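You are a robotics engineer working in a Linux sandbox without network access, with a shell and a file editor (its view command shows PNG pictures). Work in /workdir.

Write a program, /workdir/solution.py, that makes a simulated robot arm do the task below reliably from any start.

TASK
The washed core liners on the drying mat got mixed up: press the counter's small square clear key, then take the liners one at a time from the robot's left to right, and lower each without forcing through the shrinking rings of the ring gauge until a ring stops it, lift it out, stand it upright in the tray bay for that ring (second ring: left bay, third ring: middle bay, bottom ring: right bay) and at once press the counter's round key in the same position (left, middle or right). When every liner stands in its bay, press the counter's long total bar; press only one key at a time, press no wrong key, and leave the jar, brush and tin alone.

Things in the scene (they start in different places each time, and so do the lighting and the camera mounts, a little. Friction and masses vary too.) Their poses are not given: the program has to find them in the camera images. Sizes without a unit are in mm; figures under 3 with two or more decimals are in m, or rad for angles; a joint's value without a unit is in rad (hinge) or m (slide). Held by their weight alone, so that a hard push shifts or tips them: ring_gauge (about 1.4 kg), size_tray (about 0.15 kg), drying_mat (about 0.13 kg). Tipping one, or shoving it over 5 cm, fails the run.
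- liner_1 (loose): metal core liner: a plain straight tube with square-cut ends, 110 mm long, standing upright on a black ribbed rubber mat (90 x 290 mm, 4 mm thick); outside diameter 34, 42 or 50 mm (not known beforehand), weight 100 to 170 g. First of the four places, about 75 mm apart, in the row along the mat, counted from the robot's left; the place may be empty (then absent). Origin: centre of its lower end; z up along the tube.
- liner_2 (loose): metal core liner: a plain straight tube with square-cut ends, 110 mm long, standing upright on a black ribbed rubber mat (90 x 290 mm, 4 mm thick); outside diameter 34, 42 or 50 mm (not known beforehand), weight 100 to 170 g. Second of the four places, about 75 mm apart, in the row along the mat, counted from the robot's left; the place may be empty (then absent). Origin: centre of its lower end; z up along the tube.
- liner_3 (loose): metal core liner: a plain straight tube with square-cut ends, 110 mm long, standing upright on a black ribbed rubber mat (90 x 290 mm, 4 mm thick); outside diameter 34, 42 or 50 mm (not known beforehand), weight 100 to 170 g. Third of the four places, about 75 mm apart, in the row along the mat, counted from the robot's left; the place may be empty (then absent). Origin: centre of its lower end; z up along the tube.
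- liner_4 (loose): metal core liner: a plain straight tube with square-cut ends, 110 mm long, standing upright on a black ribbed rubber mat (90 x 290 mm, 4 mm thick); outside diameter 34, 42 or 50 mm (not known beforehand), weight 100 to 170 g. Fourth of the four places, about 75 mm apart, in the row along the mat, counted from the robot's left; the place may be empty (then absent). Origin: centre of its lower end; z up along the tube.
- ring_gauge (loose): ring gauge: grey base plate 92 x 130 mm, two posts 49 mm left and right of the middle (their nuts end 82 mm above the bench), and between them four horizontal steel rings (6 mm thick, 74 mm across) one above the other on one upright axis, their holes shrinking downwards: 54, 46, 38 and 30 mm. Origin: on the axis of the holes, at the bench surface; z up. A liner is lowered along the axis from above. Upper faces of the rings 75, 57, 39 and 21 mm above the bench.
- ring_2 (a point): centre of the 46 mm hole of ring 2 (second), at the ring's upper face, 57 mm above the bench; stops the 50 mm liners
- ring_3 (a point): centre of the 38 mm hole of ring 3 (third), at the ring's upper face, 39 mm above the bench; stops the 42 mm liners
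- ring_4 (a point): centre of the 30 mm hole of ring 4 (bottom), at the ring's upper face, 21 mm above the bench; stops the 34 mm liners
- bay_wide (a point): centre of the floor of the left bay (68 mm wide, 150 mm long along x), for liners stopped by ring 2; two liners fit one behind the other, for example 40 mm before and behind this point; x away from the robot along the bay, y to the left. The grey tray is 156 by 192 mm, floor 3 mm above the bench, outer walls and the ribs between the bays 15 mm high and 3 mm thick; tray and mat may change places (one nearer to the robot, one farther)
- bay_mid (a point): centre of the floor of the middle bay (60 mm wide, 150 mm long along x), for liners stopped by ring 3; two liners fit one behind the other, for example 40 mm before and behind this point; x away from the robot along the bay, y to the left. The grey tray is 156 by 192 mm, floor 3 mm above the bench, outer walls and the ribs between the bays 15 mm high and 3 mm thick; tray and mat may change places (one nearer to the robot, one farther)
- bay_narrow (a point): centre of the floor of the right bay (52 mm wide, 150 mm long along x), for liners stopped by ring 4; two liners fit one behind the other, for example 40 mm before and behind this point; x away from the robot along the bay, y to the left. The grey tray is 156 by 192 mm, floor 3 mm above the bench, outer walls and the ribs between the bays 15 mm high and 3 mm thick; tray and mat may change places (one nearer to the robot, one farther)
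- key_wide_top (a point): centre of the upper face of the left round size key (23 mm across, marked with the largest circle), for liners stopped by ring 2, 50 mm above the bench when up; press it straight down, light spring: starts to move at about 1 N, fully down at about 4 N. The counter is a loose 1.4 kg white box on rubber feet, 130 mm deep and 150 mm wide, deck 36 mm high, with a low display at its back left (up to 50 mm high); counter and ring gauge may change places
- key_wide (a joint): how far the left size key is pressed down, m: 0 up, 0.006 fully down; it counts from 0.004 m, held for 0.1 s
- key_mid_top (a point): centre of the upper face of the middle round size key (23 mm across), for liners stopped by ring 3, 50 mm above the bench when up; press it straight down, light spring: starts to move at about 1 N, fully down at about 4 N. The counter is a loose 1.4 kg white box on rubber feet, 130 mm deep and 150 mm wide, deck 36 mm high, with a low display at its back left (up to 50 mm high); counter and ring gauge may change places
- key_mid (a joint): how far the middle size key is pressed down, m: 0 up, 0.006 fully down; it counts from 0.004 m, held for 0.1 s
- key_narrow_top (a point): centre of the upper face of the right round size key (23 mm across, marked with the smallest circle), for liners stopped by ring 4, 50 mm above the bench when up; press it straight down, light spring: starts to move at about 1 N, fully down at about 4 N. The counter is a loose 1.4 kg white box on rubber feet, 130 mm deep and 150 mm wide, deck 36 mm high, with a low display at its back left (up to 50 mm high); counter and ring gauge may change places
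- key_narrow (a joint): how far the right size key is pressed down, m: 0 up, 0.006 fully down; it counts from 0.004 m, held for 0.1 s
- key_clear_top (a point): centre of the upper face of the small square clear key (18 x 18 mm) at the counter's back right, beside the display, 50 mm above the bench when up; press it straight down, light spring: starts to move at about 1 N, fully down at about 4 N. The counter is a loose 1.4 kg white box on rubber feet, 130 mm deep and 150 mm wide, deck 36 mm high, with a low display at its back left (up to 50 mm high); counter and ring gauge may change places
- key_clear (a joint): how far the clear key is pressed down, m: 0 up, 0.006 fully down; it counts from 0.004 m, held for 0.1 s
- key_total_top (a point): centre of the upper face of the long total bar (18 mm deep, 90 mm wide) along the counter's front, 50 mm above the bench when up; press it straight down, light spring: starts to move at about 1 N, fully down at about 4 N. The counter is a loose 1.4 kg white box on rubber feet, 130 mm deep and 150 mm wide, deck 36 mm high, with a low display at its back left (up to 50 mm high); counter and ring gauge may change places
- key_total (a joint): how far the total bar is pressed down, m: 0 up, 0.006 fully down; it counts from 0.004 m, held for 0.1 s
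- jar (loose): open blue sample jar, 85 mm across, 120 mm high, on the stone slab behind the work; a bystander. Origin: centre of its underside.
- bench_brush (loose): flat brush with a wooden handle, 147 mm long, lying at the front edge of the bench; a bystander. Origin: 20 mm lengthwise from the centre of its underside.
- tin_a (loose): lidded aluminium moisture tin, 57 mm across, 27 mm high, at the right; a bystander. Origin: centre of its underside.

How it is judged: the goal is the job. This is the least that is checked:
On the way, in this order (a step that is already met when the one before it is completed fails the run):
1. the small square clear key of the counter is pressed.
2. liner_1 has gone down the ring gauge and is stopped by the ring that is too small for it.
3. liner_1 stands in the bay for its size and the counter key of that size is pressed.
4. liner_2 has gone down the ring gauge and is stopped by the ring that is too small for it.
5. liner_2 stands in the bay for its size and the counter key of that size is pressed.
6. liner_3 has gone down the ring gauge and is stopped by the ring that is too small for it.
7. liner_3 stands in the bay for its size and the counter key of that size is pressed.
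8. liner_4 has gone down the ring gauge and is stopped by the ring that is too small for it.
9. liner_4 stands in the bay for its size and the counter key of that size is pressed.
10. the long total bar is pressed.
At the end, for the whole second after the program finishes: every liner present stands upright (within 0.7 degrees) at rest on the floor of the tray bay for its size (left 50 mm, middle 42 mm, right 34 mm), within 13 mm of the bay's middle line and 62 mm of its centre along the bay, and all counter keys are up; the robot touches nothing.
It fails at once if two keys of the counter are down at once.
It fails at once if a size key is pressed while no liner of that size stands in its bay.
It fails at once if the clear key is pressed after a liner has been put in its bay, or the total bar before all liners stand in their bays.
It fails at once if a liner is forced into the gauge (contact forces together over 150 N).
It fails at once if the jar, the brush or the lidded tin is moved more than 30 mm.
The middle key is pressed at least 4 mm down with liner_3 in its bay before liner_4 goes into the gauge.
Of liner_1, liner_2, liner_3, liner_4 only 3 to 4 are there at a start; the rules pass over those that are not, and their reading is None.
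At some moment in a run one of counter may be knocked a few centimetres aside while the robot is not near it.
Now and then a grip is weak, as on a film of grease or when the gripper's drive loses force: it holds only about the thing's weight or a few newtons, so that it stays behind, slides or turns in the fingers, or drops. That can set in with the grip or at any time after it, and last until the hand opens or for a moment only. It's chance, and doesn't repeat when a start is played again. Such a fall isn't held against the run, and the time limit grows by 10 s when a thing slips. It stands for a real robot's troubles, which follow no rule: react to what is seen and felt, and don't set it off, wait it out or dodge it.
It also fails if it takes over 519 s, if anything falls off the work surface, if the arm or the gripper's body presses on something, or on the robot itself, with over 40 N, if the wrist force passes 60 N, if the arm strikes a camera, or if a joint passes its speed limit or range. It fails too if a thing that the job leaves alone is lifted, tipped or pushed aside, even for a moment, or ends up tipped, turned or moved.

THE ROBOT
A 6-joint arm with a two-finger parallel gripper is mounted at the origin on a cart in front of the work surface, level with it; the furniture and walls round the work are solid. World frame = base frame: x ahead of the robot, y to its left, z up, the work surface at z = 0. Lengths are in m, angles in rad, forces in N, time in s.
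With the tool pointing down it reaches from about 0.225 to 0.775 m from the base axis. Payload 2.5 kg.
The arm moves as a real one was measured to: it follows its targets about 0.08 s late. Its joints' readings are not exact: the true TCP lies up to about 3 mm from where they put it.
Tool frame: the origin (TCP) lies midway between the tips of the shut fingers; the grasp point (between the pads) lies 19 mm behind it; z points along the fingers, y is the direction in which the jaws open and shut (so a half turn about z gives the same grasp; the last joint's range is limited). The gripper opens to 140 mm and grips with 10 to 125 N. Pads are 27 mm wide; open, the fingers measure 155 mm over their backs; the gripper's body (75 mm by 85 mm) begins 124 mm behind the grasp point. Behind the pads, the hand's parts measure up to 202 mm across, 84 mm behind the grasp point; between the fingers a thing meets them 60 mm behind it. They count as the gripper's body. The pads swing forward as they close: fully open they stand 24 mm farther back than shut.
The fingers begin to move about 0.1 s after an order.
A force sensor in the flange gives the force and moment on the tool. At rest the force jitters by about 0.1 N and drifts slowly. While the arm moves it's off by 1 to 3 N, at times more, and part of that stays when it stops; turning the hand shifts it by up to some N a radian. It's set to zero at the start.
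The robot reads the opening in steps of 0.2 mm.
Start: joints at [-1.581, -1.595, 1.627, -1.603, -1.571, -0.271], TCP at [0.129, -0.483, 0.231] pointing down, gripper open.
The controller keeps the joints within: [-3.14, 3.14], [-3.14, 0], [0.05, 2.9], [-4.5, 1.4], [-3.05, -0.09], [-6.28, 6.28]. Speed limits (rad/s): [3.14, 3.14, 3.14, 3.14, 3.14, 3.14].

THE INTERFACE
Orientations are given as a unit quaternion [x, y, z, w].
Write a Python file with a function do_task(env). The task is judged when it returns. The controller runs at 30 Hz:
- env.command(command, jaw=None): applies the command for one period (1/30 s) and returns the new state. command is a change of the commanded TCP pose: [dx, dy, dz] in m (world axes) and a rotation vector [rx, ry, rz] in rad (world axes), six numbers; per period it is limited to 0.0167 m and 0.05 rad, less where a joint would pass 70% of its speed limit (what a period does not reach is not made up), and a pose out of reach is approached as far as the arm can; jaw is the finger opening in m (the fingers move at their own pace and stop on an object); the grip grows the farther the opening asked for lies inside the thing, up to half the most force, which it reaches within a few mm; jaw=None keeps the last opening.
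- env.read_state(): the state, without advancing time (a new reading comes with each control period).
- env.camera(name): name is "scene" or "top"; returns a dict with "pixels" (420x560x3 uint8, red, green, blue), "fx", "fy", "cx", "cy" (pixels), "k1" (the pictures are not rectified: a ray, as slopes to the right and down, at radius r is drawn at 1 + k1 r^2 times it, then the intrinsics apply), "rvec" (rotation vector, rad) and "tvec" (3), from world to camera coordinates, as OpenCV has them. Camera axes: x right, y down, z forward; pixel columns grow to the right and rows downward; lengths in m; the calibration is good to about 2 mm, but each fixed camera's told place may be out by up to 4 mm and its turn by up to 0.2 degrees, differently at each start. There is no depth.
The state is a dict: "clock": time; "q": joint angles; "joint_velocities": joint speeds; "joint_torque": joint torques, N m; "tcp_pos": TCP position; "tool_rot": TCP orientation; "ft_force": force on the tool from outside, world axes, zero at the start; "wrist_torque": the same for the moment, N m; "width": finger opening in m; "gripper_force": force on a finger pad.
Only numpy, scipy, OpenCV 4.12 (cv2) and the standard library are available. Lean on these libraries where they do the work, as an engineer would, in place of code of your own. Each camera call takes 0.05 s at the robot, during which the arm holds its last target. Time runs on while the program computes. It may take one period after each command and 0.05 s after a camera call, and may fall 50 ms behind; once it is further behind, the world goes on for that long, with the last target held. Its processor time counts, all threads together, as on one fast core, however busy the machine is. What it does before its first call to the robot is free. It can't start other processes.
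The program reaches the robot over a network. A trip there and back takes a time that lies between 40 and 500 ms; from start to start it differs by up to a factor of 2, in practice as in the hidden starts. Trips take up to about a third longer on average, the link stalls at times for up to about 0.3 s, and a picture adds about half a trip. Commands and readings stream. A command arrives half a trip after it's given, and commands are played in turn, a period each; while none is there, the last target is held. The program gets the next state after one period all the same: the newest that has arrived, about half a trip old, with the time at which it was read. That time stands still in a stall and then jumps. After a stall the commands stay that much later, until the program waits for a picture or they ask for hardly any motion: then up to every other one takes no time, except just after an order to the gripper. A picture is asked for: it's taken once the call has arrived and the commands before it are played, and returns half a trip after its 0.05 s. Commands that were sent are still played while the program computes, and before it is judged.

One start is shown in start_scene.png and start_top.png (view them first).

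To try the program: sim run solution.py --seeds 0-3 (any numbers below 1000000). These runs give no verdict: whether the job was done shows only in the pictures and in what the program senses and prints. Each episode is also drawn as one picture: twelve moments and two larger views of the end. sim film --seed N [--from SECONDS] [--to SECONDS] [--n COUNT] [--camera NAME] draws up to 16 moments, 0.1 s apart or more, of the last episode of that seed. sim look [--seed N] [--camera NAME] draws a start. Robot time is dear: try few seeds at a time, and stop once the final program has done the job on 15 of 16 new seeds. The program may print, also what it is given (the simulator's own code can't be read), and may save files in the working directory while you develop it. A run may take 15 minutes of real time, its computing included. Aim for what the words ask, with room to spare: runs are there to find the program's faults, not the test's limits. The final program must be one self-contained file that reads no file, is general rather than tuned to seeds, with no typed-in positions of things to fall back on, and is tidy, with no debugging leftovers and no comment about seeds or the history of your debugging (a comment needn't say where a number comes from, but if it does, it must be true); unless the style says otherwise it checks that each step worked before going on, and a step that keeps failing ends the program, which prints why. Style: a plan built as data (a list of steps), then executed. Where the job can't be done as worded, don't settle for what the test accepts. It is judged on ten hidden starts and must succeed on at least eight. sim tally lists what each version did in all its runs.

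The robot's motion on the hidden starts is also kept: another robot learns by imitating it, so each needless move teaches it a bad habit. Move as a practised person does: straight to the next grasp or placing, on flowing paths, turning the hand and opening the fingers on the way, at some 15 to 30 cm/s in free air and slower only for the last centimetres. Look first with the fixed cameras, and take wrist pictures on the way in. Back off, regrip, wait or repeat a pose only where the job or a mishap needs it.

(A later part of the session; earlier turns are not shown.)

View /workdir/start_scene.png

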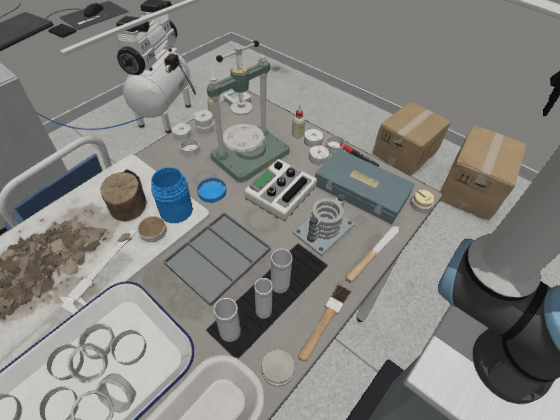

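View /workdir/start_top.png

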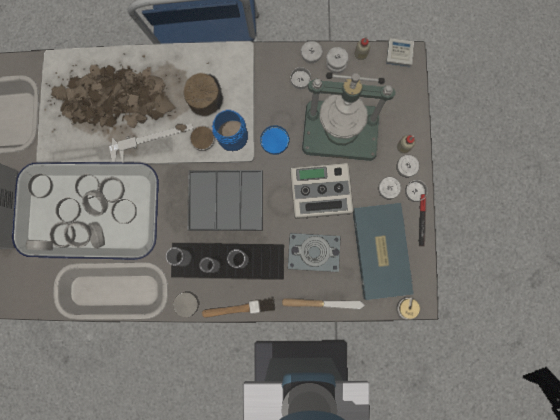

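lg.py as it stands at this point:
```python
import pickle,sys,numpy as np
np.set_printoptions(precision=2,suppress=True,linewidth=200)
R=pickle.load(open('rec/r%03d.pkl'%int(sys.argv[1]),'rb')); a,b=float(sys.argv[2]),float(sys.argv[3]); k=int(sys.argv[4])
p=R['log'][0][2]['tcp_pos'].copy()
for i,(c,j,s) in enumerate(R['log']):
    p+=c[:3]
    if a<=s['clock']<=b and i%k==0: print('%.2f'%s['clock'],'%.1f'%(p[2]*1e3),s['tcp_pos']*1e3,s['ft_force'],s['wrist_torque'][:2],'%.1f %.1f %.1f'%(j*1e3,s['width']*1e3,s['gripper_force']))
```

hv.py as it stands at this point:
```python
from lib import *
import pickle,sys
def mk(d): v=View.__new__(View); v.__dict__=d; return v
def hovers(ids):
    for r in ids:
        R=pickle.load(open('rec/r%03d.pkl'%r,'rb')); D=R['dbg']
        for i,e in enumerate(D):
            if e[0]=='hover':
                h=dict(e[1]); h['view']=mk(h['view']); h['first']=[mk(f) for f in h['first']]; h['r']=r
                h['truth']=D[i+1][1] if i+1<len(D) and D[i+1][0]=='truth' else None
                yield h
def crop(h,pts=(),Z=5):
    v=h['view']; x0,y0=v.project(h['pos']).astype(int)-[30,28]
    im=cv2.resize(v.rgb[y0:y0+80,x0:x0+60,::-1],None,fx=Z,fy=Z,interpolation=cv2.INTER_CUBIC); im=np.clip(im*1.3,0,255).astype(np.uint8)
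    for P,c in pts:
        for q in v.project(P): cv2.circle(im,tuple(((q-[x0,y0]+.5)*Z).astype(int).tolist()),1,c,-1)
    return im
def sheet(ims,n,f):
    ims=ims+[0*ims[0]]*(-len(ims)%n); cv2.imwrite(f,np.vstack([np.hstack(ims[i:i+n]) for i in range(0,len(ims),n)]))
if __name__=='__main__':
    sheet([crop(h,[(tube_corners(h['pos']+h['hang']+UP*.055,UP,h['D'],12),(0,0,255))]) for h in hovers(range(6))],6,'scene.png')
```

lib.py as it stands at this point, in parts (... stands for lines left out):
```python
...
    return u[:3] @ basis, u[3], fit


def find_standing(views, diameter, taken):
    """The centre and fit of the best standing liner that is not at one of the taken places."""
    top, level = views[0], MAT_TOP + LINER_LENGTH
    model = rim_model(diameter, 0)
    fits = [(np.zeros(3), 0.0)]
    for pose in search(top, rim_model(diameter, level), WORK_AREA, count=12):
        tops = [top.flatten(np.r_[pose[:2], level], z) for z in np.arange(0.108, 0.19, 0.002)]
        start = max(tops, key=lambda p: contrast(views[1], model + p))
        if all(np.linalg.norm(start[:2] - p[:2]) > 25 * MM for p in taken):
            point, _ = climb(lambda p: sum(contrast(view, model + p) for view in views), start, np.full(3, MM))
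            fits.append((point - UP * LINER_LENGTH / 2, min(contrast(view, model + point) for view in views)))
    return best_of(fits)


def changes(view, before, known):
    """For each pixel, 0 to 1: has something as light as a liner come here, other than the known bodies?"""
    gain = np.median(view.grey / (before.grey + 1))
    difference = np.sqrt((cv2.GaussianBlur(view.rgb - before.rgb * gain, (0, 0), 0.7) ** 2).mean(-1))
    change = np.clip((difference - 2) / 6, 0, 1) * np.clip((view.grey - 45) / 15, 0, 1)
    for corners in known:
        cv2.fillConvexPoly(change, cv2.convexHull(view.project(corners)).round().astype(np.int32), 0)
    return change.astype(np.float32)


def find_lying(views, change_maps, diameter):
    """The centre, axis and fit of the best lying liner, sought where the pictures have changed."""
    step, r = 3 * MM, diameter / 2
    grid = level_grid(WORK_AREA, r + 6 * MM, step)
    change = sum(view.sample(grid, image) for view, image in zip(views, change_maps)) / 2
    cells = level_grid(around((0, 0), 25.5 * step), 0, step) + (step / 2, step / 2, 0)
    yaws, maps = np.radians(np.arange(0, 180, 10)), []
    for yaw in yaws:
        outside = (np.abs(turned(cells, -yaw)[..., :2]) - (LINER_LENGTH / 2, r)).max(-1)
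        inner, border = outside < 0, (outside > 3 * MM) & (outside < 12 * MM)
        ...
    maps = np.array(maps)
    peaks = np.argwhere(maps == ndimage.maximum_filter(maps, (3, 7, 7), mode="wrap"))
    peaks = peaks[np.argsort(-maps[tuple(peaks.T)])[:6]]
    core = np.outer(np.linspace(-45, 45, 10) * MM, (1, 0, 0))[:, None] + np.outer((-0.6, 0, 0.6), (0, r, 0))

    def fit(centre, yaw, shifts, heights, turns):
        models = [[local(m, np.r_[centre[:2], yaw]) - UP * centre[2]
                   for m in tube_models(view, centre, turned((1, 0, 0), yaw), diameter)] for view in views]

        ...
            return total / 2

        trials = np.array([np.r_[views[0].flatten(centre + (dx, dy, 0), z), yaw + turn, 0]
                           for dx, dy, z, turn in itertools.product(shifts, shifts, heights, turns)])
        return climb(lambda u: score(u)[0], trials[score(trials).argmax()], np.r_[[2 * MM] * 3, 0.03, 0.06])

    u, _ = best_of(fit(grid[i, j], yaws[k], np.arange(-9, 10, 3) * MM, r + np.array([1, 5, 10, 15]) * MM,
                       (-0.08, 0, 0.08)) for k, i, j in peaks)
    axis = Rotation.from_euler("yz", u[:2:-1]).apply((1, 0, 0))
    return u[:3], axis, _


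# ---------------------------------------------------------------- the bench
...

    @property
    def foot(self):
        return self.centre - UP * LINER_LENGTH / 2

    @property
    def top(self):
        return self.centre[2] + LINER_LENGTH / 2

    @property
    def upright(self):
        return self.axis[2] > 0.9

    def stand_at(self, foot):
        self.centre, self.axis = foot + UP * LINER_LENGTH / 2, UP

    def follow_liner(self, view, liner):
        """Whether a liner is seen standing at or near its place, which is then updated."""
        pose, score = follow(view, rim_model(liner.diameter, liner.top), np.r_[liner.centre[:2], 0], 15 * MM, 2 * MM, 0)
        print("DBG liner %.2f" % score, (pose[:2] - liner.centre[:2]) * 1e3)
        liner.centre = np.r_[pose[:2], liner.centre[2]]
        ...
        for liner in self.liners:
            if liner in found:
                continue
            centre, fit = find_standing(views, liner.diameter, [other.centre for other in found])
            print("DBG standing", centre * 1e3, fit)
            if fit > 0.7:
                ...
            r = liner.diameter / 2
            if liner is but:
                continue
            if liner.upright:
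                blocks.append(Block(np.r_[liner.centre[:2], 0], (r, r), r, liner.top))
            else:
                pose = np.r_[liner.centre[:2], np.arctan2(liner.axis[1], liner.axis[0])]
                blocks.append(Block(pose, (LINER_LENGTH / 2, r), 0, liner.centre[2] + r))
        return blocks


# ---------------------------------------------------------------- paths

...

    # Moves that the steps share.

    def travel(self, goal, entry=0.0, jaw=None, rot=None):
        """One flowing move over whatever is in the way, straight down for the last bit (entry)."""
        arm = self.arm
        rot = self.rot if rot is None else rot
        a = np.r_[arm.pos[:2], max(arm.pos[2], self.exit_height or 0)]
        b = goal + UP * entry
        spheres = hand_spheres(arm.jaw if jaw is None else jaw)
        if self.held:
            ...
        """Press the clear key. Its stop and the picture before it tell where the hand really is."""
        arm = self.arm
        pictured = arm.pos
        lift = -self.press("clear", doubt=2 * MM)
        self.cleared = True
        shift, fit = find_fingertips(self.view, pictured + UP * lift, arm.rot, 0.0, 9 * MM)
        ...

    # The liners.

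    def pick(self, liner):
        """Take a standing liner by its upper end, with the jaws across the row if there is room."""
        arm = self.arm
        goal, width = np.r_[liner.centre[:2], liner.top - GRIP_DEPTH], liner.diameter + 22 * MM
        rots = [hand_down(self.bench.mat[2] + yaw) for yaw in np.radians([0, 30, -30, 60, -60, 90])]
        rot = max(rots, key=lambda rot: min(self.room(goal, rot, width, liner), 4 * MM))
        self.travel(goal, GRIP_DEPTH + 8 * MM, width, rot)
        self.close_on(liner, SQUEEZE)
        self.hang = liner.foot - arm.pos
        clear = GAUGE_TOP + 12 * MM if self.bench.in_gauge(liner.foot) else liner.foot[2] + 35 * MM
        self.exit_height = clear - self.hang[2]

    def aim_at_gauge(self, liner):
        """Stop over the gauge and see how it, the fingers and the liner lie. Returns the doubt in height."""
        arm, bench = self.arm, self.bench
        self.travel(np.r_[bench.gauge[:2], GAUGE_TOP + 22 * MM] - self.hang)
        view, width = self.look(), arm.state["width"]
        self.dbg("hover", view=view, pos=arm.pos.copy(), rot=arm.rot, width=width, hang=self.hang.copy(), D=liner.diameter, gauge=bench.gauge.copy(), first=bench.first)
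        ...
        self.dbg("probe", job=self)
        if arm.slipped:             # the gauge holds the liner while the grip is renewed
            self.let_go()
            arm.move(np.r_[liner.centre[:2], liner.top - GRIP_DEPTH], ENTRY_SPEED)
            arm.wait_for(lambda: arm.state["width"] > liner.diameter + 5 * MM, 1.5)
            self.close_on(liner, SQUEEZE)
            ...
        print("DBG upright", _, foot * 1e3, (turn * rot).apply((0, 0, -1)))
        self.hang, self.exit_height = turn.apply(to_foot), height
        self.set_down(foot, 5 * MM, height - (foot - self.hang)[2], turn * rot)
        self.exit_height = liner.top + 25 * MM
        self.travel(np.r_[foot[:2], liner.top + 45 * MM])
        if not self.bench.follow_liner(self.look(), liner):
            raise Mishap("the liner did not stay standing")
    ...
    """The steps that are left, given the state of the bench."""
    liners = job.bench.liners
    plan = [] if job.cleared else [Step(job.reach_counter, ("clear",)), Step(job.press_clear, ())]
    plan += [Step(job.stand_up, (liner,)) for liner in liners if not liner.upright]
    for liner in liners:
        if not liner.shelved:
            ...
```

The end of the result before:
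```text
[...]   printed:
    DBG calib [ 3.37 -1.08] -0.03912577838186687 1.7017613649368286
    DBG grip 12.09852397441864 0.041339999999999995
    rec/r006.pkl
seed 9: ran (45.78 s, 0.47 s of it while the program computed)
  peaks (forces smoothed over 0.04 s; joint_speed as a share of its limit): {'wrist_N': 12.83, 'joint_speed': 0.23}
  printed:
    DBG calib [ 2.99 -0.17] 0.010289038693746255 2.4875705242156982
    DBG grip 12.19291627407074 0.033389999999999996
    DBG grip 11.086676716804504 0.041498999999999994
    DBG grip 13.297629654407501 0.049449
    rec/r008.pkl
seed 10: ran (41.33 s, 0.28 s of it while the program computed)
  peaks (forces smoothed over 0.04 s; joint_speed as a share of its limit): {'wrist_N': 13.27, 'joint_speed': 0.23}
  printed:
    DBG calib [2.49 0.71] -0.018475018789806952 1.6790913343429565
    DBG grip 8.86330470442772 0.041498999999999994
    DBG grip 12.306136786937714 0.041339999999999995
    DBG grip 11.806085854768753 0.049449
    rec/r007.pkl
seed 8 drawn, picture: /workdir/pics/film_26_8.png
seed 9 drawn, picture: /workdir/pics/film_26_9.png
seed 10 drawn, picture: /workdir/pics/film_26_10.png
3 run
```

```bash
cd /workdir; python3 lg.py 6 21.5 24 3; cat > t7.py <<'E'
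from hv import *
import time
np.set_printoptions(precision=2,suppress=True,linewidth=200)
ims=[]
for r in map(int,sys.argv[1:]):
    R=pickle.load(open('rec/r%03d.pkl'%r,'rb')); D=[e for e in R['dbg'] if e[0]=='drop']
    class E:
        def camera(s,n): return next(p[1] for p in R['pics'] if p[0]==n)
    b=Bench(E())
    for e in D[1::2]:
        V=dict(zip(('top','scene'),map(mk,e[1]))); b.picture=V.get; t=time.process_time()
        print('----',r,e[3:])
        try: b.take_stock()
        except Mishap as m: print('MISHAP',m)
        print(time.process_time()-t)
        for n,(x0,y0) in (('top',(110,100)),('scene',(130,120))):
            v=V[n]; im=cv2.resize(v.rgb[y0:y0+250,x0:x0+280,::-1],None,fx=1.8,fy=1.8,interpolation=cv2.INTER_CUBIC); im=np.clip(im*1.2,0,255).astype(np.uint8)
            for l in b.liners:
                for q in v.project(tube_corners(l.centre,l.axis,l.diameter)[::2]): cv2.circle(im,tuple(((q-[x0,y0]+.5)*1.8).astype(int).tolist()),1,(0,0,255),-1)
            ims.append(im)
sheet(ims,4,'top.png')
E
python3 t7.py 6 7 8 | grep -v -e 'DBG counter' -e 'DBG liner'
```

View /workdir/top.png

```text
21.51 240.5 [ 396.65 -268.93  240.52] [-0.99  1.47  0.08] [0.01 0.01] 64.0 56.0 0.0
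21.61 240.5 [ 396.64 -268.92  240.52] [-0.99  1.51 -0.1 ] [-0.  0.] 64.0 56.0 0.0
21.66 240.5 [ 396.68 -268.85  240.52] [-1.56  1.73 -0.24] [-0.02  0.01] 64.0 56.0 0.0
21.76 240.5 [ 397.25 -267.73  240.5 ] [-1.34  0.85 -0.25] [-0.08  0.05] 64.0 63.6 0.0
21.85 240.6 [ 398.61 -264.98  240.53] [-1.07  1.87  0.09] [ 0.08 -0.03] 64.0 63.9 0.0
22.00 240.6 [ 403.19 -255.91  240.43] [-0.94  0.73  0.05] [-0.14  0.07] 64.0 63.9 0.0
22.02 240.6 [ 404.92 -252.49  240.44] [-0.98  0.84 -0.16] [-0.16  0.08] 64.0 63.9 0.0
22.22 240.6 [ 424.76 -213.04  240.5 ] [-1.6  -0.09 -0.48] [-0.03  0.02] 64.0 63.9 0.0
22.29 240.1 [ 434.09 -194.4   240.54] [-1.52 -0.19  0.08] [0.01 0.01] 64.0 63.9 0.0
22.42 238.7 [ 449.78 -163.07  240.52] [-1.66  2.12 -0.27] [0.01 0.  ] 64.0 63.9 0.0
22.49 236.1 [ 459.18 -144.27  240.57] [-0.11  1.34 -0.78] [0.01 0.  ] 64.0 63.9 0.0
22.56 232.0 [ 467.52 -127.6   240.59] [-0.78  2.39 -1.72] [-0.  0.] 64.0 63.9 0.0
22.65 225.9 [ 479.01 -104.65  240.63] [-0.11  1.01 -0.88] [0.01 0.  ] 64.0 63.9 0.0
22.75 217.2 [491.52 -79.63 240.66] [-1.17 -0.31 -0.48] [-0.  0.] 64.0 63.9 0.0
22.85 204.9 [504.05 -54.57 240.61] [-0.77  1.12 -1.29] [ 0.01 -0.  ] 64.0 63.9 0.0
23.00 188.0 [520.87 -21.02 239.8 ] [-1.15  1.56 -1.58] [-0.05  0.02] 64.0 63.9 0.0
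23.10 165.9 [533.29   3.73 238.08] [-1.65  0.61  0.61] [0.01 0.  ] 64.0 63.9 0.0
23.22 142.9 [547.79  32.73 234.36] [-1.75  0.88  0.6 ] [ 0.01 -0.  ] 64.0 63.9 0.0
---- 6 (0.042, 0)
DBG standing [473.01  28.5   71.62] 0.2928072
DBG lying [353.74 -88.24  37.64] [ 1.   -0.01 -0.06] 2.5789906978607178
3.099647378
---- 7 (0.042, 0)
DBG standing [628.88 -20.25  58.03] 0.29695365
DBG lying [556.15 -16.68  22.28] [ 0.09  1.   -0.  ] 4.187774658203125
2.121133725
---- 7 (0.042, 1)
DBG standing [628.85 -20.32  57.72] 0.28403148
DBG lying [462.93 320.79  31.67] [ 0.07  0.98 -0.16] 4.234163761138916
DBG standing [628.85 -20.32  57.72] 0.28403148
DBG lying [556.18 -16.69  22.35] [ 0.09  1.   -0.  ] 4.191488265991211
4.247898311
---- 7 (0.05, 2)
DBG standing [629.25 -20.38  57.61] 0.30782557
DBG lying [463.16 320.88  31.28] [ 0.08  0.98 -0.17] 4.267819404602051
DBG standing [629.25 -20.38  57.61] 0.30782557
DBG lying [556.22 -16.72  22.53] [ 0.09  1.   -0.  ] 4.202874660491943
DBG standing [572.69 423.51 112.9 ] 0.26957843
DBG lying [ 350.64 -120.54   32.3 ] [ 0.92  0.39 -0.01] 3.5280580520629883
8.082479507
---- 8 (0.034, 0)
DBG standing [574.94  -3.8   79.57] 0.47613248
DBG lying [581.41 252.49  27.64] [ 0.88  0.46 -0.14] 4.319473743438721
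2.8037561260000032
---- 8 (0.042, 1)
DBG standing [575.2   -4.17  79.21] 0.4827465
DBG lying [582.08 255.88  27.65] [ 0.89  0.44 -0.13] 4.166151523590088
DBG standing [580.2   -8.78  59.11] 0.41125545
DBG lying [644.53  69.77  22.69] [-0.9   0.43 -0.02] 3.9407713413238525
5.151085226999999
---- 8 (0.05, 2)
DBG standing [575.31  -4.35  79.11] 0.47664532
DBG lying [582.27 255.86  27.42] [ 0.89  0.44 -0.13] 4.282238006591797
DBG standing [580.54  -9.1   58.74] 0.40909657
DBG lying [644.64  69.67  22.56] [-0.9   0.43 -0.02] 3.9280636310577393
DBG standing [513.86 -16.06 114.85] 0.34782755
DBG lying [489.04 -19.1   51.42] [-0.99  0.14 -0.03] 2.22469425201416
7.361733489000002
```

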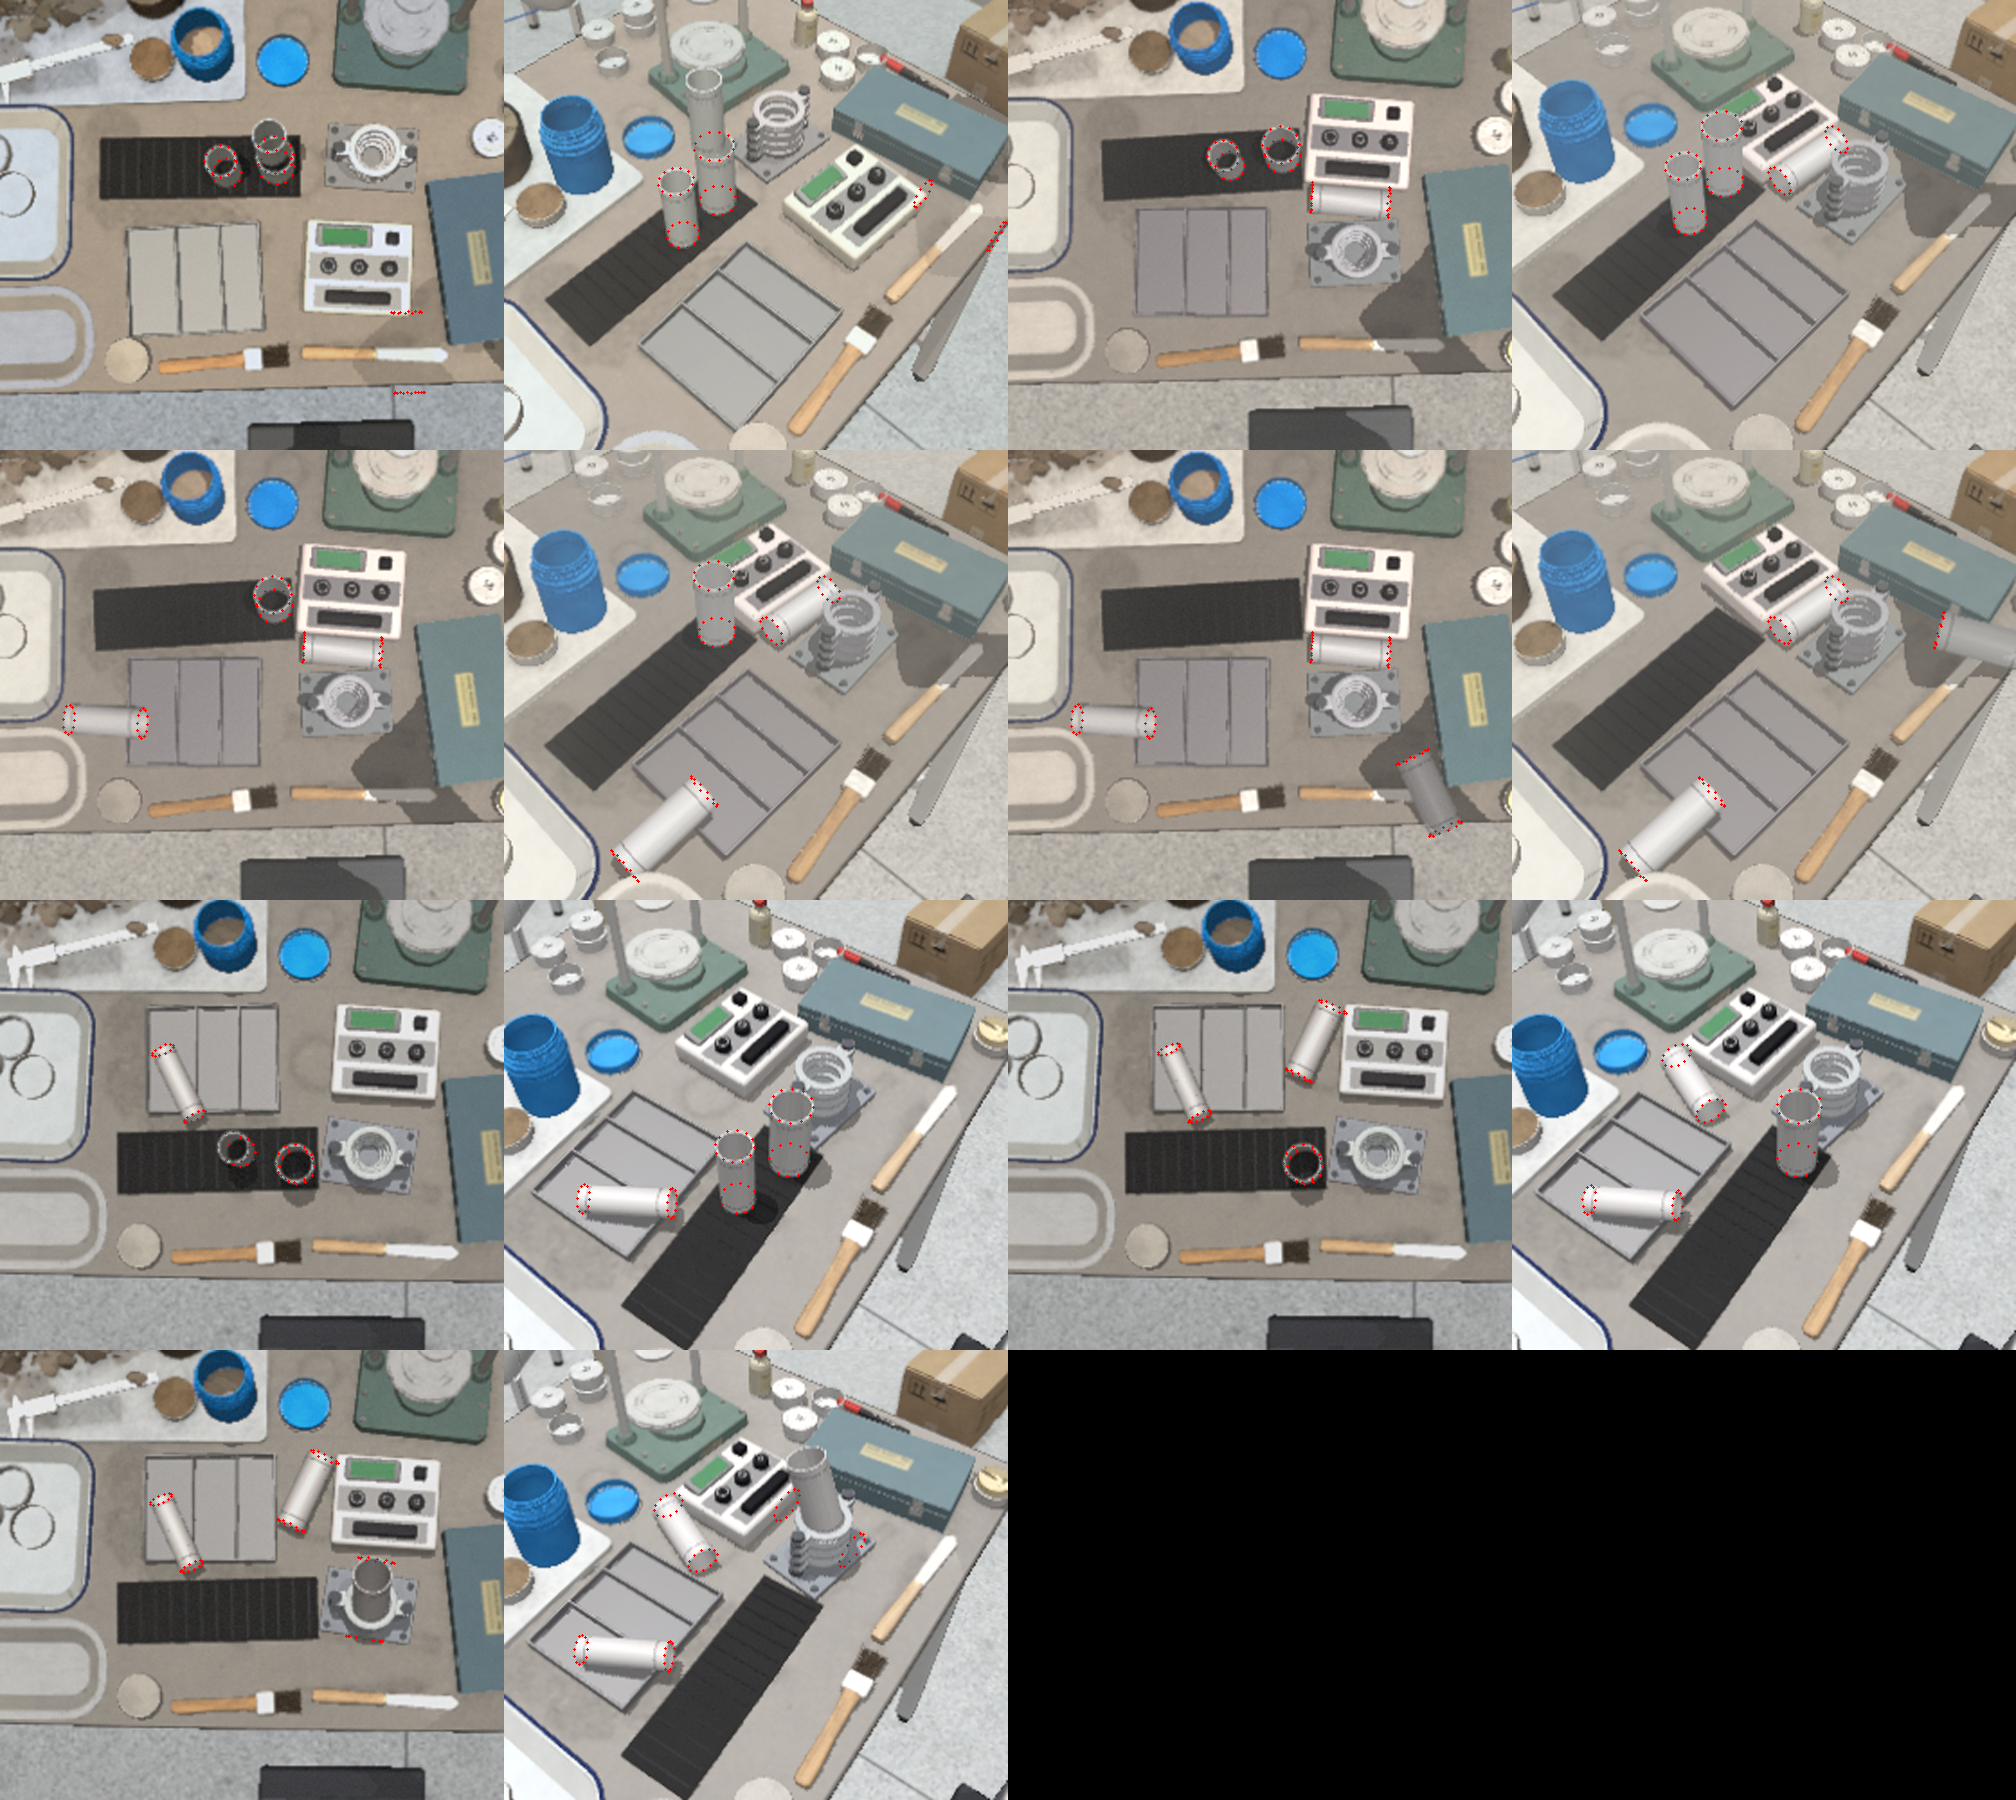

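```bash
cd /workdir; cat > ed.py <<'E'
def sub(f,a,b):
    f='src/'+{'A':'a_head','B':'b_vision','C':'c_bench','D':'d_arm','E':'e_job'}[f]+'.py'
    s=open(f).read(); assert s.count(a)==1,(f,a,s.count(a)); open(f,'w').write(s.replace(a,b))
def between(f,a,b,new):
    f='src/'+{'A':'a_head','B':'b_vision','C':'c_bench','D':'d_arm','E':'e_job'}[f]+'.py'
    s=open(f).read(); i=s.index(a); j=s.index(b,i); open(f,'w').write(s[:i]+new+s[j:])
E
python3 - <<'E'
from ed import *
between('B','def find_standing','def changes','''def find_standing(views, diameter, taken):
    """The centre, axis and fit of the best standing or leaning liner whose rim is not a taken one."""
    top, scene = views
    rim = rim_model(diameter, 0)
    leans = [(0, 0)] + [turned((lean, 0), yaw) for lean in (0.2, 0.4) for yaw in np.radians(np.arange(0, 360, 45))]

    def fit(seen):
        trials = np.array([np.r_[top.flatten(seen, z), lean]
                           for z in seen[2] + np.arange(-6, 55, 3) * MM for lean in leans])
        grooves, outline = (m - seen for m in tube_models(scene, seen - UP * LINER_LENGTH / 2, UP, diameter))

        def posed(model, u):
            return model[:, None] @ Rotation.from_rotvec(-np.c_[u[:, 3:], np.zeros(len(u))]).as_matrix() + u[:, None, :3]

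        def score(u):
            return (sum(contrast(view, posed(rim, u)) for view in views)
                    + 2 * contrast(scene, posed(grooves, u)) + colour_step(scene, posed(outline, u)))

        u, _ = climb(lambda u: score(u[None])[0], trials[score(trials).argmax()], np.r_[[MM] * 3, 0.04, 0.04])
        axis = Rotation.from_rotvec(np.r_[u[3:], 0]).apply(UP)
        is_new = all(np.linalg.norm(u[:3] - other) > 25 * MM for other in taken)
        return (u[:3], axis), is_new * min(contrast(view, posed(rim, u[None]))[0] for view in views)

    rims = [np.r_[pose[:2], z] for z in (0.113, 0.16, 0.21)
            for pose in search(top, rim_model(diameter, z), WORK_AREA, count=8)
            if refine([top], rim_model(diameter, z), pose)[1] > 0.55]
    (point, axis), score = best_of([((UP, UP), 0.0)] + [fit(seen) for seen in rims])
    axis = UP if axis[2] > np.cos(np.radians(4)) else axis
    return point - axis * LINER_LENGTH / 2, axis, score


''')
sub('B','''    u, _ = best_of(fit(grid[i, j], yaws[k], np.arange(-9, 10, 3) * MM, r + np.array([1, 5, 10, 15]) * MM,
                       (-0.08, 0, 0.08)) for k, i, j in peaks)
    axis = Rotation.from_euler("yz", u[:2:-1]).apply((1, 0, 0))
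    return u[:3], axis, _
''','''    u, best = best_of(fit(grid[i, j], yaws[k]) for k, i, j in peaks)
    return u[:3], Rotation.from_euler("yz", u[:2:-1]).apply((1, 0, 0)), best
''')
sub('B','''    def fit(centre, yaw, shifts, heights, turns):
''','''    shifts, heights = np.arange(-9, 10, 3) * MM, r + np.array([1, 6, 11, 16, 23, 31, 40, 50]) * MM

    def fit(centre, yaw):
''')
sub('B','itertools.product(shifts, shifts, heights, turns)','itertools.product(shifts, shifts, heights, (-0.05, 0.05))')
sub('B','''(0, r, 0))

    shifts''','''(0, r, 0))
    shifts''')
sub('C','''        return self.centre - UP * LINER_LENGTH / 2

    @property
    def top(self):
        return self.centre[2] + LINER_LENGTH / 2

    @property
    def upright(self):
        return self.axis[2] > 0.9
''','''        return self.centre - self.axis * LINER_LENGTH / 2

    @property
    def head(self):
        return self.centre + self.axis * LINER_LENGTH / 2

    @property
    def upright(self):
        return self.axis[2] == 1

    @property
    def lying(self):
        return self.axis[2] < 0.75
''')
sub('C','rim_model(liner.diameter, liner.top)','rim_model(liner.diameter, liner.head[2])')
between('C','            centre, fit = find_standing','            else:\n                known','''            centre, axis, fit = find_standing(views, liner.diameter, [other.head for other in found])
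            print("DBG standing", centre * 1e3, axis, fit)
            if fit > 0.65:
                liner.centre, liner.axis = centre, axis
                if liner.upright:
                    liner.stand_at(np.r_[centre[:2], self.floor_under(liner.foot, liner)])
''')
sub('C','fit < 2.0','fit < 2.9')
sub('C','''            if liner.upright:
                blocks.append(Block(np.r_[liner.centre[:2], 0], (r, r), r, liner.top))
            else:
                pose = np.r_[liner.centre[:2], np.arctan2(liner.axis[1], liner.axis[0])]
                blocks.append(Block(pose, (LINER_LENGTH / 2, r), 0, liner.centre[2] + r))
''','''            pose = np.r_[liner.centre[:2], np.arctan2(liner.axis[1], liner.axis[0])]
            sine, cosine = abs(liner.axis[2]), np.hypot(*liner.axis[:2])
            blocks.append(Block(pose, (cosine * LINER_LENGTH / 2 + sine * r, r), sine * r,
                                liner.centre[2] + sine * LINER_LENGTH / 2 + cosine * r))
''')
between('E','    def pick(self','    def aim_at_gauge','''    def pick(self, liner):
        """Take a standing liner by its upper end, with the jaws across the row if there is room."""
        arm = self.arm
        goal, width = liner.head - liner.axis * GRIP_DEPTH, liner.diameter + 22 * MM
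        lean = Rotation.align_vectors(liner.axis, UP)[0]
        rots = [lean * hand_down(self.bench.mat[2] + yaw) for yaw in np.radians([0, 30, -30, 60, -60, 90])]
        rot = max(rots, key=lambda rot: min(self.room(goal, rot, width, liner), 4 * MM))
        self.travel(goal, GRIP_DEPTH + 8 * MM, width, rot, along=liner.axis)
        self.close_on(liner, SQUEEZE)
        self.hang = -UP * (LINER_LENGTH - GRIP_DEPTH)
        if not liner.upright:
            arm.move(goal + liner.axis * 25 * MM, ENTRY_SPEED)
        clear = GAUGE_TOP + 12 * MM if self.bench.in_gauge(liner.foot) else liner.foot[2] + 35 * MM
        self.exit_height = clear - self.hang[2]

''')
sub('E','jaw=None, rot=None):\n        """One flowing move over whatever is in the way, straight down for the last bit (entry)."""','jaw=None, rot=None, along=UP):\n        """One flowing move over whatever is in the way, ending in a straight entry along an axis."""')
sub('E','b = goal + UP * entry','b = goal + along * entry')
sub('E','arm.move(np.r_[liner.centre[:2], liner.top - GRIP_DEPTH], ENTRY_SPEED)','arm.move(liner.head - UP * GRIP_DEPTH, ENTRY_SPEED)')
sub('E','''        self.exit_height = liner.top + 25 * MM
        self.travel(np.r_[foot[:2], liner.top + 45 * MM])''','''        self.exit_height = liner.head[2] + 25 * MM
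        self.travel(liner.head + UP * 45 * MM)''')
sub('E','for liner in liners if not liner.upright]','for liner in liners if liner.lying]')
sub('E','doubt=2 * MM)','doubt=1.5 * MM)')
E
cat src/[a-e]_*.py > lib.py; python3 t7.py 6 7 8 | grep -v -e 'DBG counter' -e 'DBG liner'
cat lib.py src/z_dev.py > dev.py; sim run dev.py --seeds 4-7 | grep -v -e 'DBG liner' -e 'DBG key' -e 'DBG counter' -e 'tight (0, 0) None'
```

```text
---- 6 (0.042, 0)
DBG standing [627.64  90.96 168.95] [0. 0. 1.] 1.4006442
4.781879624
---- 7 (0.042, 0)
DBG standing [625.44 139.37 119.35] [-0.39  0.21  0.9 ] 0.251311
DBG lying [556.22 -16.7   22.21] [ 0.09  1.   -0.  ] 4.189195156097412
6.482844160999999
---- 7 (0.042, 1)
DBG standing [608.53 -53.79 149.42] [-0.02 -0.22  0.97] 0.13187248
DBG lying [462.85 320.82  31.83] [ 0.07  0.98 -0.16] 4.233135223388672
DBG standing [608.53 -53.79 149.42] [-0.02 -0.22  0.97] 0.13187248
DBG lying [556.25 -16.69  22.18] [0.09 1.   0.  ] 4.188776016235352
11.687247905
---- 7 (0.05, 2)
DBG standing [621.25 -50.63 150.99] [-0.24 -0.29  0.93] 0.11974171
DBG lying [464.81 320.67  30.44] [ 0.08  0.98 -0.17] 4.262726783752441
DBG standing [621.25 -50.63 150.99] [-0.24 -0.29  0.93] 0.11974171
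DBG lying [556.23 -16.65  22.13] [0.09 1.   0.  ] 4.200317859649658
DBG standing [576.46 416.04 114.55] [-0.08  0.14  0.99] 0.25114083
DBG lying [ 350.55 -120.65   32.24] [ 0.92  0.39 -0.02] 3.53070330619812
13.779970213999999
---- 8 (0.034, 0)
DBG standing [ 608.89 -238.49  101.77] [ 0.02 -0.2   0.98] 0.024378365
DBG lying [581.33 252.54  27.68] [ 0.88  0.46 -0.13] 4.3193583488464355
3.182493843000003
---- 8 (0.042, 1)
DBG standing [ 609.02 -238.64  101.65] [ 0.01 -0.2   0.98] 0.024410702
DBG lying [582.25 256.14  27.17] [ 0.88  0.45 -0.13] 4.137290954589844
DBG standing [619.37 -30.34  52.22] [0. 0. 1.] 0.43032873
DBG lying [646.11  73.53  21.29] [-0.92  0.4  -0.01] 4.040698051452637
7.004498982999998
---- 8 (0.05, 2)
DBG standing [570.97   6.74 170.5 ] [-0.12 -0.16  0.98] 0.14682436
DBG lying [582.16 255.83  27.56] [ 0.89  0.45 -0.13] 4.283720016479492
DBG standing [619.07 -29.9   52.2 ] [0. 0. 1.] 0.4169724
DBG lying [646.04  73.48  21.34] [-0.92  0.4  -0.01] 4.059183597564697
DBG standing [495.98 -19.24 111.79] [0.32 0.05 0.95] 0.92857903
8.411275618000005
seed 4: ran (65.59 s, 0.7 s of it while the program computed)
  peaks (forces smoothed over 0.04 s; joint_speed as a share of its limit): {'wrist_N': 16.67, 'joint_speed': 0.24}
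  printed:
    DBG calib [-1.    0.93] 0.01144069465291303 1.9120819568634033
    DBG grip 12.52676859498024 0.041339999999999995
    DBG gauge [-0.09  0.07 -0.82]
    DBG gauge 1.12 [479.73 -19.09  -0.02]
    DBG tips [ 0.56 -1.78] 2.095109701156616 12.831597626209259
    DBG held [ 0.21 -0.7   0.    0.  ] 2.33 [-0.09  0.01 -0.95  0.  ] 2.34 [-0.08 -0.03 -0.96 -0.04] 2.34 False
    DBG stop -0.03817867848376899 False
    DBG floor -0.1720150242262991 False
    DBG grip 8.43714103102684 0.033548999999999995
    DBG gauge [-0.33  0.39 -1.  ]
    DBG gauge 1.03 [479.73 -19.09  -0.02]
    DBG tips [-0.1   0.24] 2.048147439956665 12.597143948078156
    DBG held [0.26 1.37 0.   0.  ] 2.25 [0.19 1.41 0.1  0.  ] 2.25 [ 0.36  1.02  0.4  -0.  ] 2.26 False
    DBG stop -0.06958745590389392 False
    DBG floor -0.1650712361819795 False
    DBG grip 12.329642325639725 0.041339999999999995
    DBG gauge [-0.04  0.11 -0.72]
    DBG gauge 1.10 [479.73 -19.09  -0.02]
    DBG tips [-0.05 -0.24] 2.0662639141082764 13.053798079490662
    DBG held [0.02 1.14 0.   0.  ] 2.31 [0.49 0.06 1.25 0.  ] 2.31 [ 0.18  0.85  0.33 -0.03] 2.31 False
    DBG stop -0.05584581655382337 False
    DBG floor -0.23712205943166031 False
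    Done. Liners from left to right: mid, narrow, mid
    rec/r009.pkl
seed 5: ran (70.94 s, 0.72 s of it while the program computed)
  peaks (forces smoothed over 0.04 s; joint_speed as a share of its limit): {'wrist_N': 20.37, 'joint_speed': 0.27}
  printed:
    DBG calib [ 3.17 -0.6 ] -0.003272327428978372 2.327223777770996
    DBG grip 8.811817467212677 0.041498999999999994
    DBG gauge [-0.11  0.4  -0.59]
    DBG gauge 1.46 [640.87 -37.85  -0.62]
    DBG tips [0.13 0.7 ] 2.4796009063720703 12.996646016836166
    DBG held [ 0.58 -0.01  0.    0.  ] 2.88 [ 0.12  0.33 -0.43  0.  ] 2.89 [ 0.06  0.45 -0.69  0.35] 2.90 False
    DBG stop -0.11153062145842496 False
    DBG floor -0.19524938255244262 False
    DBG grip 12.394489645957947 0.033389999999999996
    DBG gauge [ 2.58  2.26 -0.02]
    DBG gauge 1.17 [664.07 -42.01  -1.14]
    DBG tips [-0.06 -0.1 ] 2.5860369205474854 12.458169758319855
    DBG held [ 0.63 -0.73  0.    0.  ] 2.74 [-0.3   0.47 -1.33  0.  ] 2.77 [-0.27  0.1  -1.01  0.16] 2.77 False
    DBG stop -0.10271425837710124 False
    DBG floor -0.16453216937960258 False
    DBG grip 8.541197776794434 0.041498999999999994
    DBG gauge [-0.16  0.5  -0.08]
    DBG gauge 1.41 [664.07 -42.01  -1.14]
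    DBG tips [-0.05  0.84] 2.8845720291137695 12.81829833984375
    DBG held [ 0.54 -0.21  0.    0.  ] 2.67 [ 0.19  0.18 -0.65  0.  ] 2.69 [ 0.21  0.02 -0.39  0.35] 2.72 False
    DBG stop -0.12062654996228273 False
    DBG floor -0.13603117010883847 False
    Done. Liners from left to right: mid, narrow, mid
    rec/r010.pkl
seed 6: ran (67.04 s, 0.7 s of it while the program computed)
  peaks (forces smoothed over 0.04 s; joint_speed as a share of its limit): {'wrist_N': 16.97, 'joint_speed': 0.25}
  printed:
    DBG calib [ 4.55 -0.49] 0.04365947990252195 2.0907046794891357
    DBG grip 17.91501580970362 0.041657999999999994
    DBG gauge [-0.2   0.51  0.18]
    DBG gauge 1.29 [472.43 -28.98  -0.4 ]
    DBG tips [-0.51 -2.18] 2.2224414348602295 18.264449962880462
    DBG held [-0.63 -3.55  0.    0.  ] 2.14 [-1.77 -1.12 -2.97  0.  ] 2.20 [-0.8  -1.17 -7.59 -9.31] 2.19 False
    DBG stop -0.4051324468602874 False
    DBG floor 0.2511550178087574 False
    DBG grip 10.871126800775528 0.041498999999999994
    DBG gauge [-0.13  0.33  0.18]
    DBG gauge 1.31 [472.43 -28.98  -0.4 ]
    DBG tips [-0.13  0.56] 2.2094929218292236 12.643604278564453
    DBG held [0.1  2.23 0.   0.  ] 2.53 [0.45 1.38 1.13 0.  ] 2.56 [0.66 0.47 2.07 0.43] 2.58 False
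    DBG stop -0.009062962444156275 False
    DBG floor -0.2061245866731426 False
    DBG grip 10.96720576286316 0.049449
    DBG gauge [-0.27  0.24  0.06]
    DBG gauge 1.37 [472.43 -28.98  -0.4 ]
    DBG tips [-0.01 -0.21] 2.2446885108947754 12.811862826347351
    DBG held [0.36 1.47 0.   0.  ] 2.64 [0.67 0.61 0.99 0.  ] 2.66 [ 0.53  1.05  0.48 -0.11] 2.65 False
    DBG stop 0.04696495546663293 False
    DBG floor -0.08539624577719174 False
    Done. Liners from left to right: mid, mid, wide
    rec/r011.pkl
seed 7: ran (95.29 s, 0.89 s of it while the program computed)
  peaks (forces smoothed over 0.04 s; joint_speed as a share of its limit): {'wrist_N': 21.56, 'joint_speed': 0.25}
  printed:
    DBG calib [1.53 0.21] -0.055498582576890554 1.9734169244766235
    DBG grip 11.302828341722488 0.041498999999999994
    DBG gauge [-0.37  0.54 -0.92]
    DBG gauge 1.28 [629.14 -46.85  -3.64]
    DBG tips [-0.04  0.59] 2.2679505348205566 13.00170823931694
    DBG held [0.01 1.13 0.   0.  ] 2.38 [0.03 1.2  0.06 0.  ] 2.38 [0.06 0.96 0.14 0.08] 2.38 False
    DBG stop -0.17417748834504254 False
    DBG floor -0.09522327813672737 False
    DBG grip 8.15064623951912 0.033548999999999995
    DBG gauge [-0.42  0.68 -0.73]
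    DBG gauge 1.27 [629.14 -46.85  -3.64]
    DBG tips [ 0.09 -0.68] 2.292292833328247 12.365195006132126
    DBG held [-0.14 -0.23  0.    0.  ] 2.44 [-0.13 -0.25 -0.08  0.  ] 2.44 [-0.3  -0.18 -0.26  0.39] 2.47 False
    DBG stop -0.13684534727008424 False
    DBG floor -0.12620966115169108 False
    DBG grip 12.510084360837936 0.041339999999999995
    DBG gauge [-0.57  0.61 -0.86]
    DBG gauge 1.28 [629.14 -46.85  -3.64]
    DBG tips [0.04 0.65] 2.28267240524292 12.808200716972351
    DBG held [0.08 0.72 0.   0.  ] 2.41 [0.13 0.76 0.06 0.  ] 2.41 [0.2  0.48 0.25 0.23] 2.41 False
    DBG stop -0.1356375949126687 False
    DBG floor -0.16186634085858798 False
    DBG grip 12.287822663784027 0.049449
    DBG gauge [-0.64  0.31 -0.96]
    DBG gauge 1.30 [629.14 -46.85  -3.64]
    DBG tips [-0.35 -0.25] 2.3380813598632812 13.051021993160248
    DBG held [-0.16 -0.64  0.    0.  ] 2.38 [-0.49 -0.22 -0.3   0.  ] 2.38 [-0.14 -0.26 -0.21 -0.26] 2.38 False
    DBG stop -0.08428065104149063 False
    DBG floor -0.09887914968188805 False
    Done. Liners from left to right: mid, narrow, mid, wide
    rec/r012.pkl
seed 4 drawn, picture: /workdir/pics/film_30_4.png
seed 5 drawn, picture: /workdir/pics/film_30_5.png
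seed 6 drawn, picture: /workdir/pics/film_30_6.png
seed 7 drawn, picture: /workdir/pics/film_30_7.png
4 run
```

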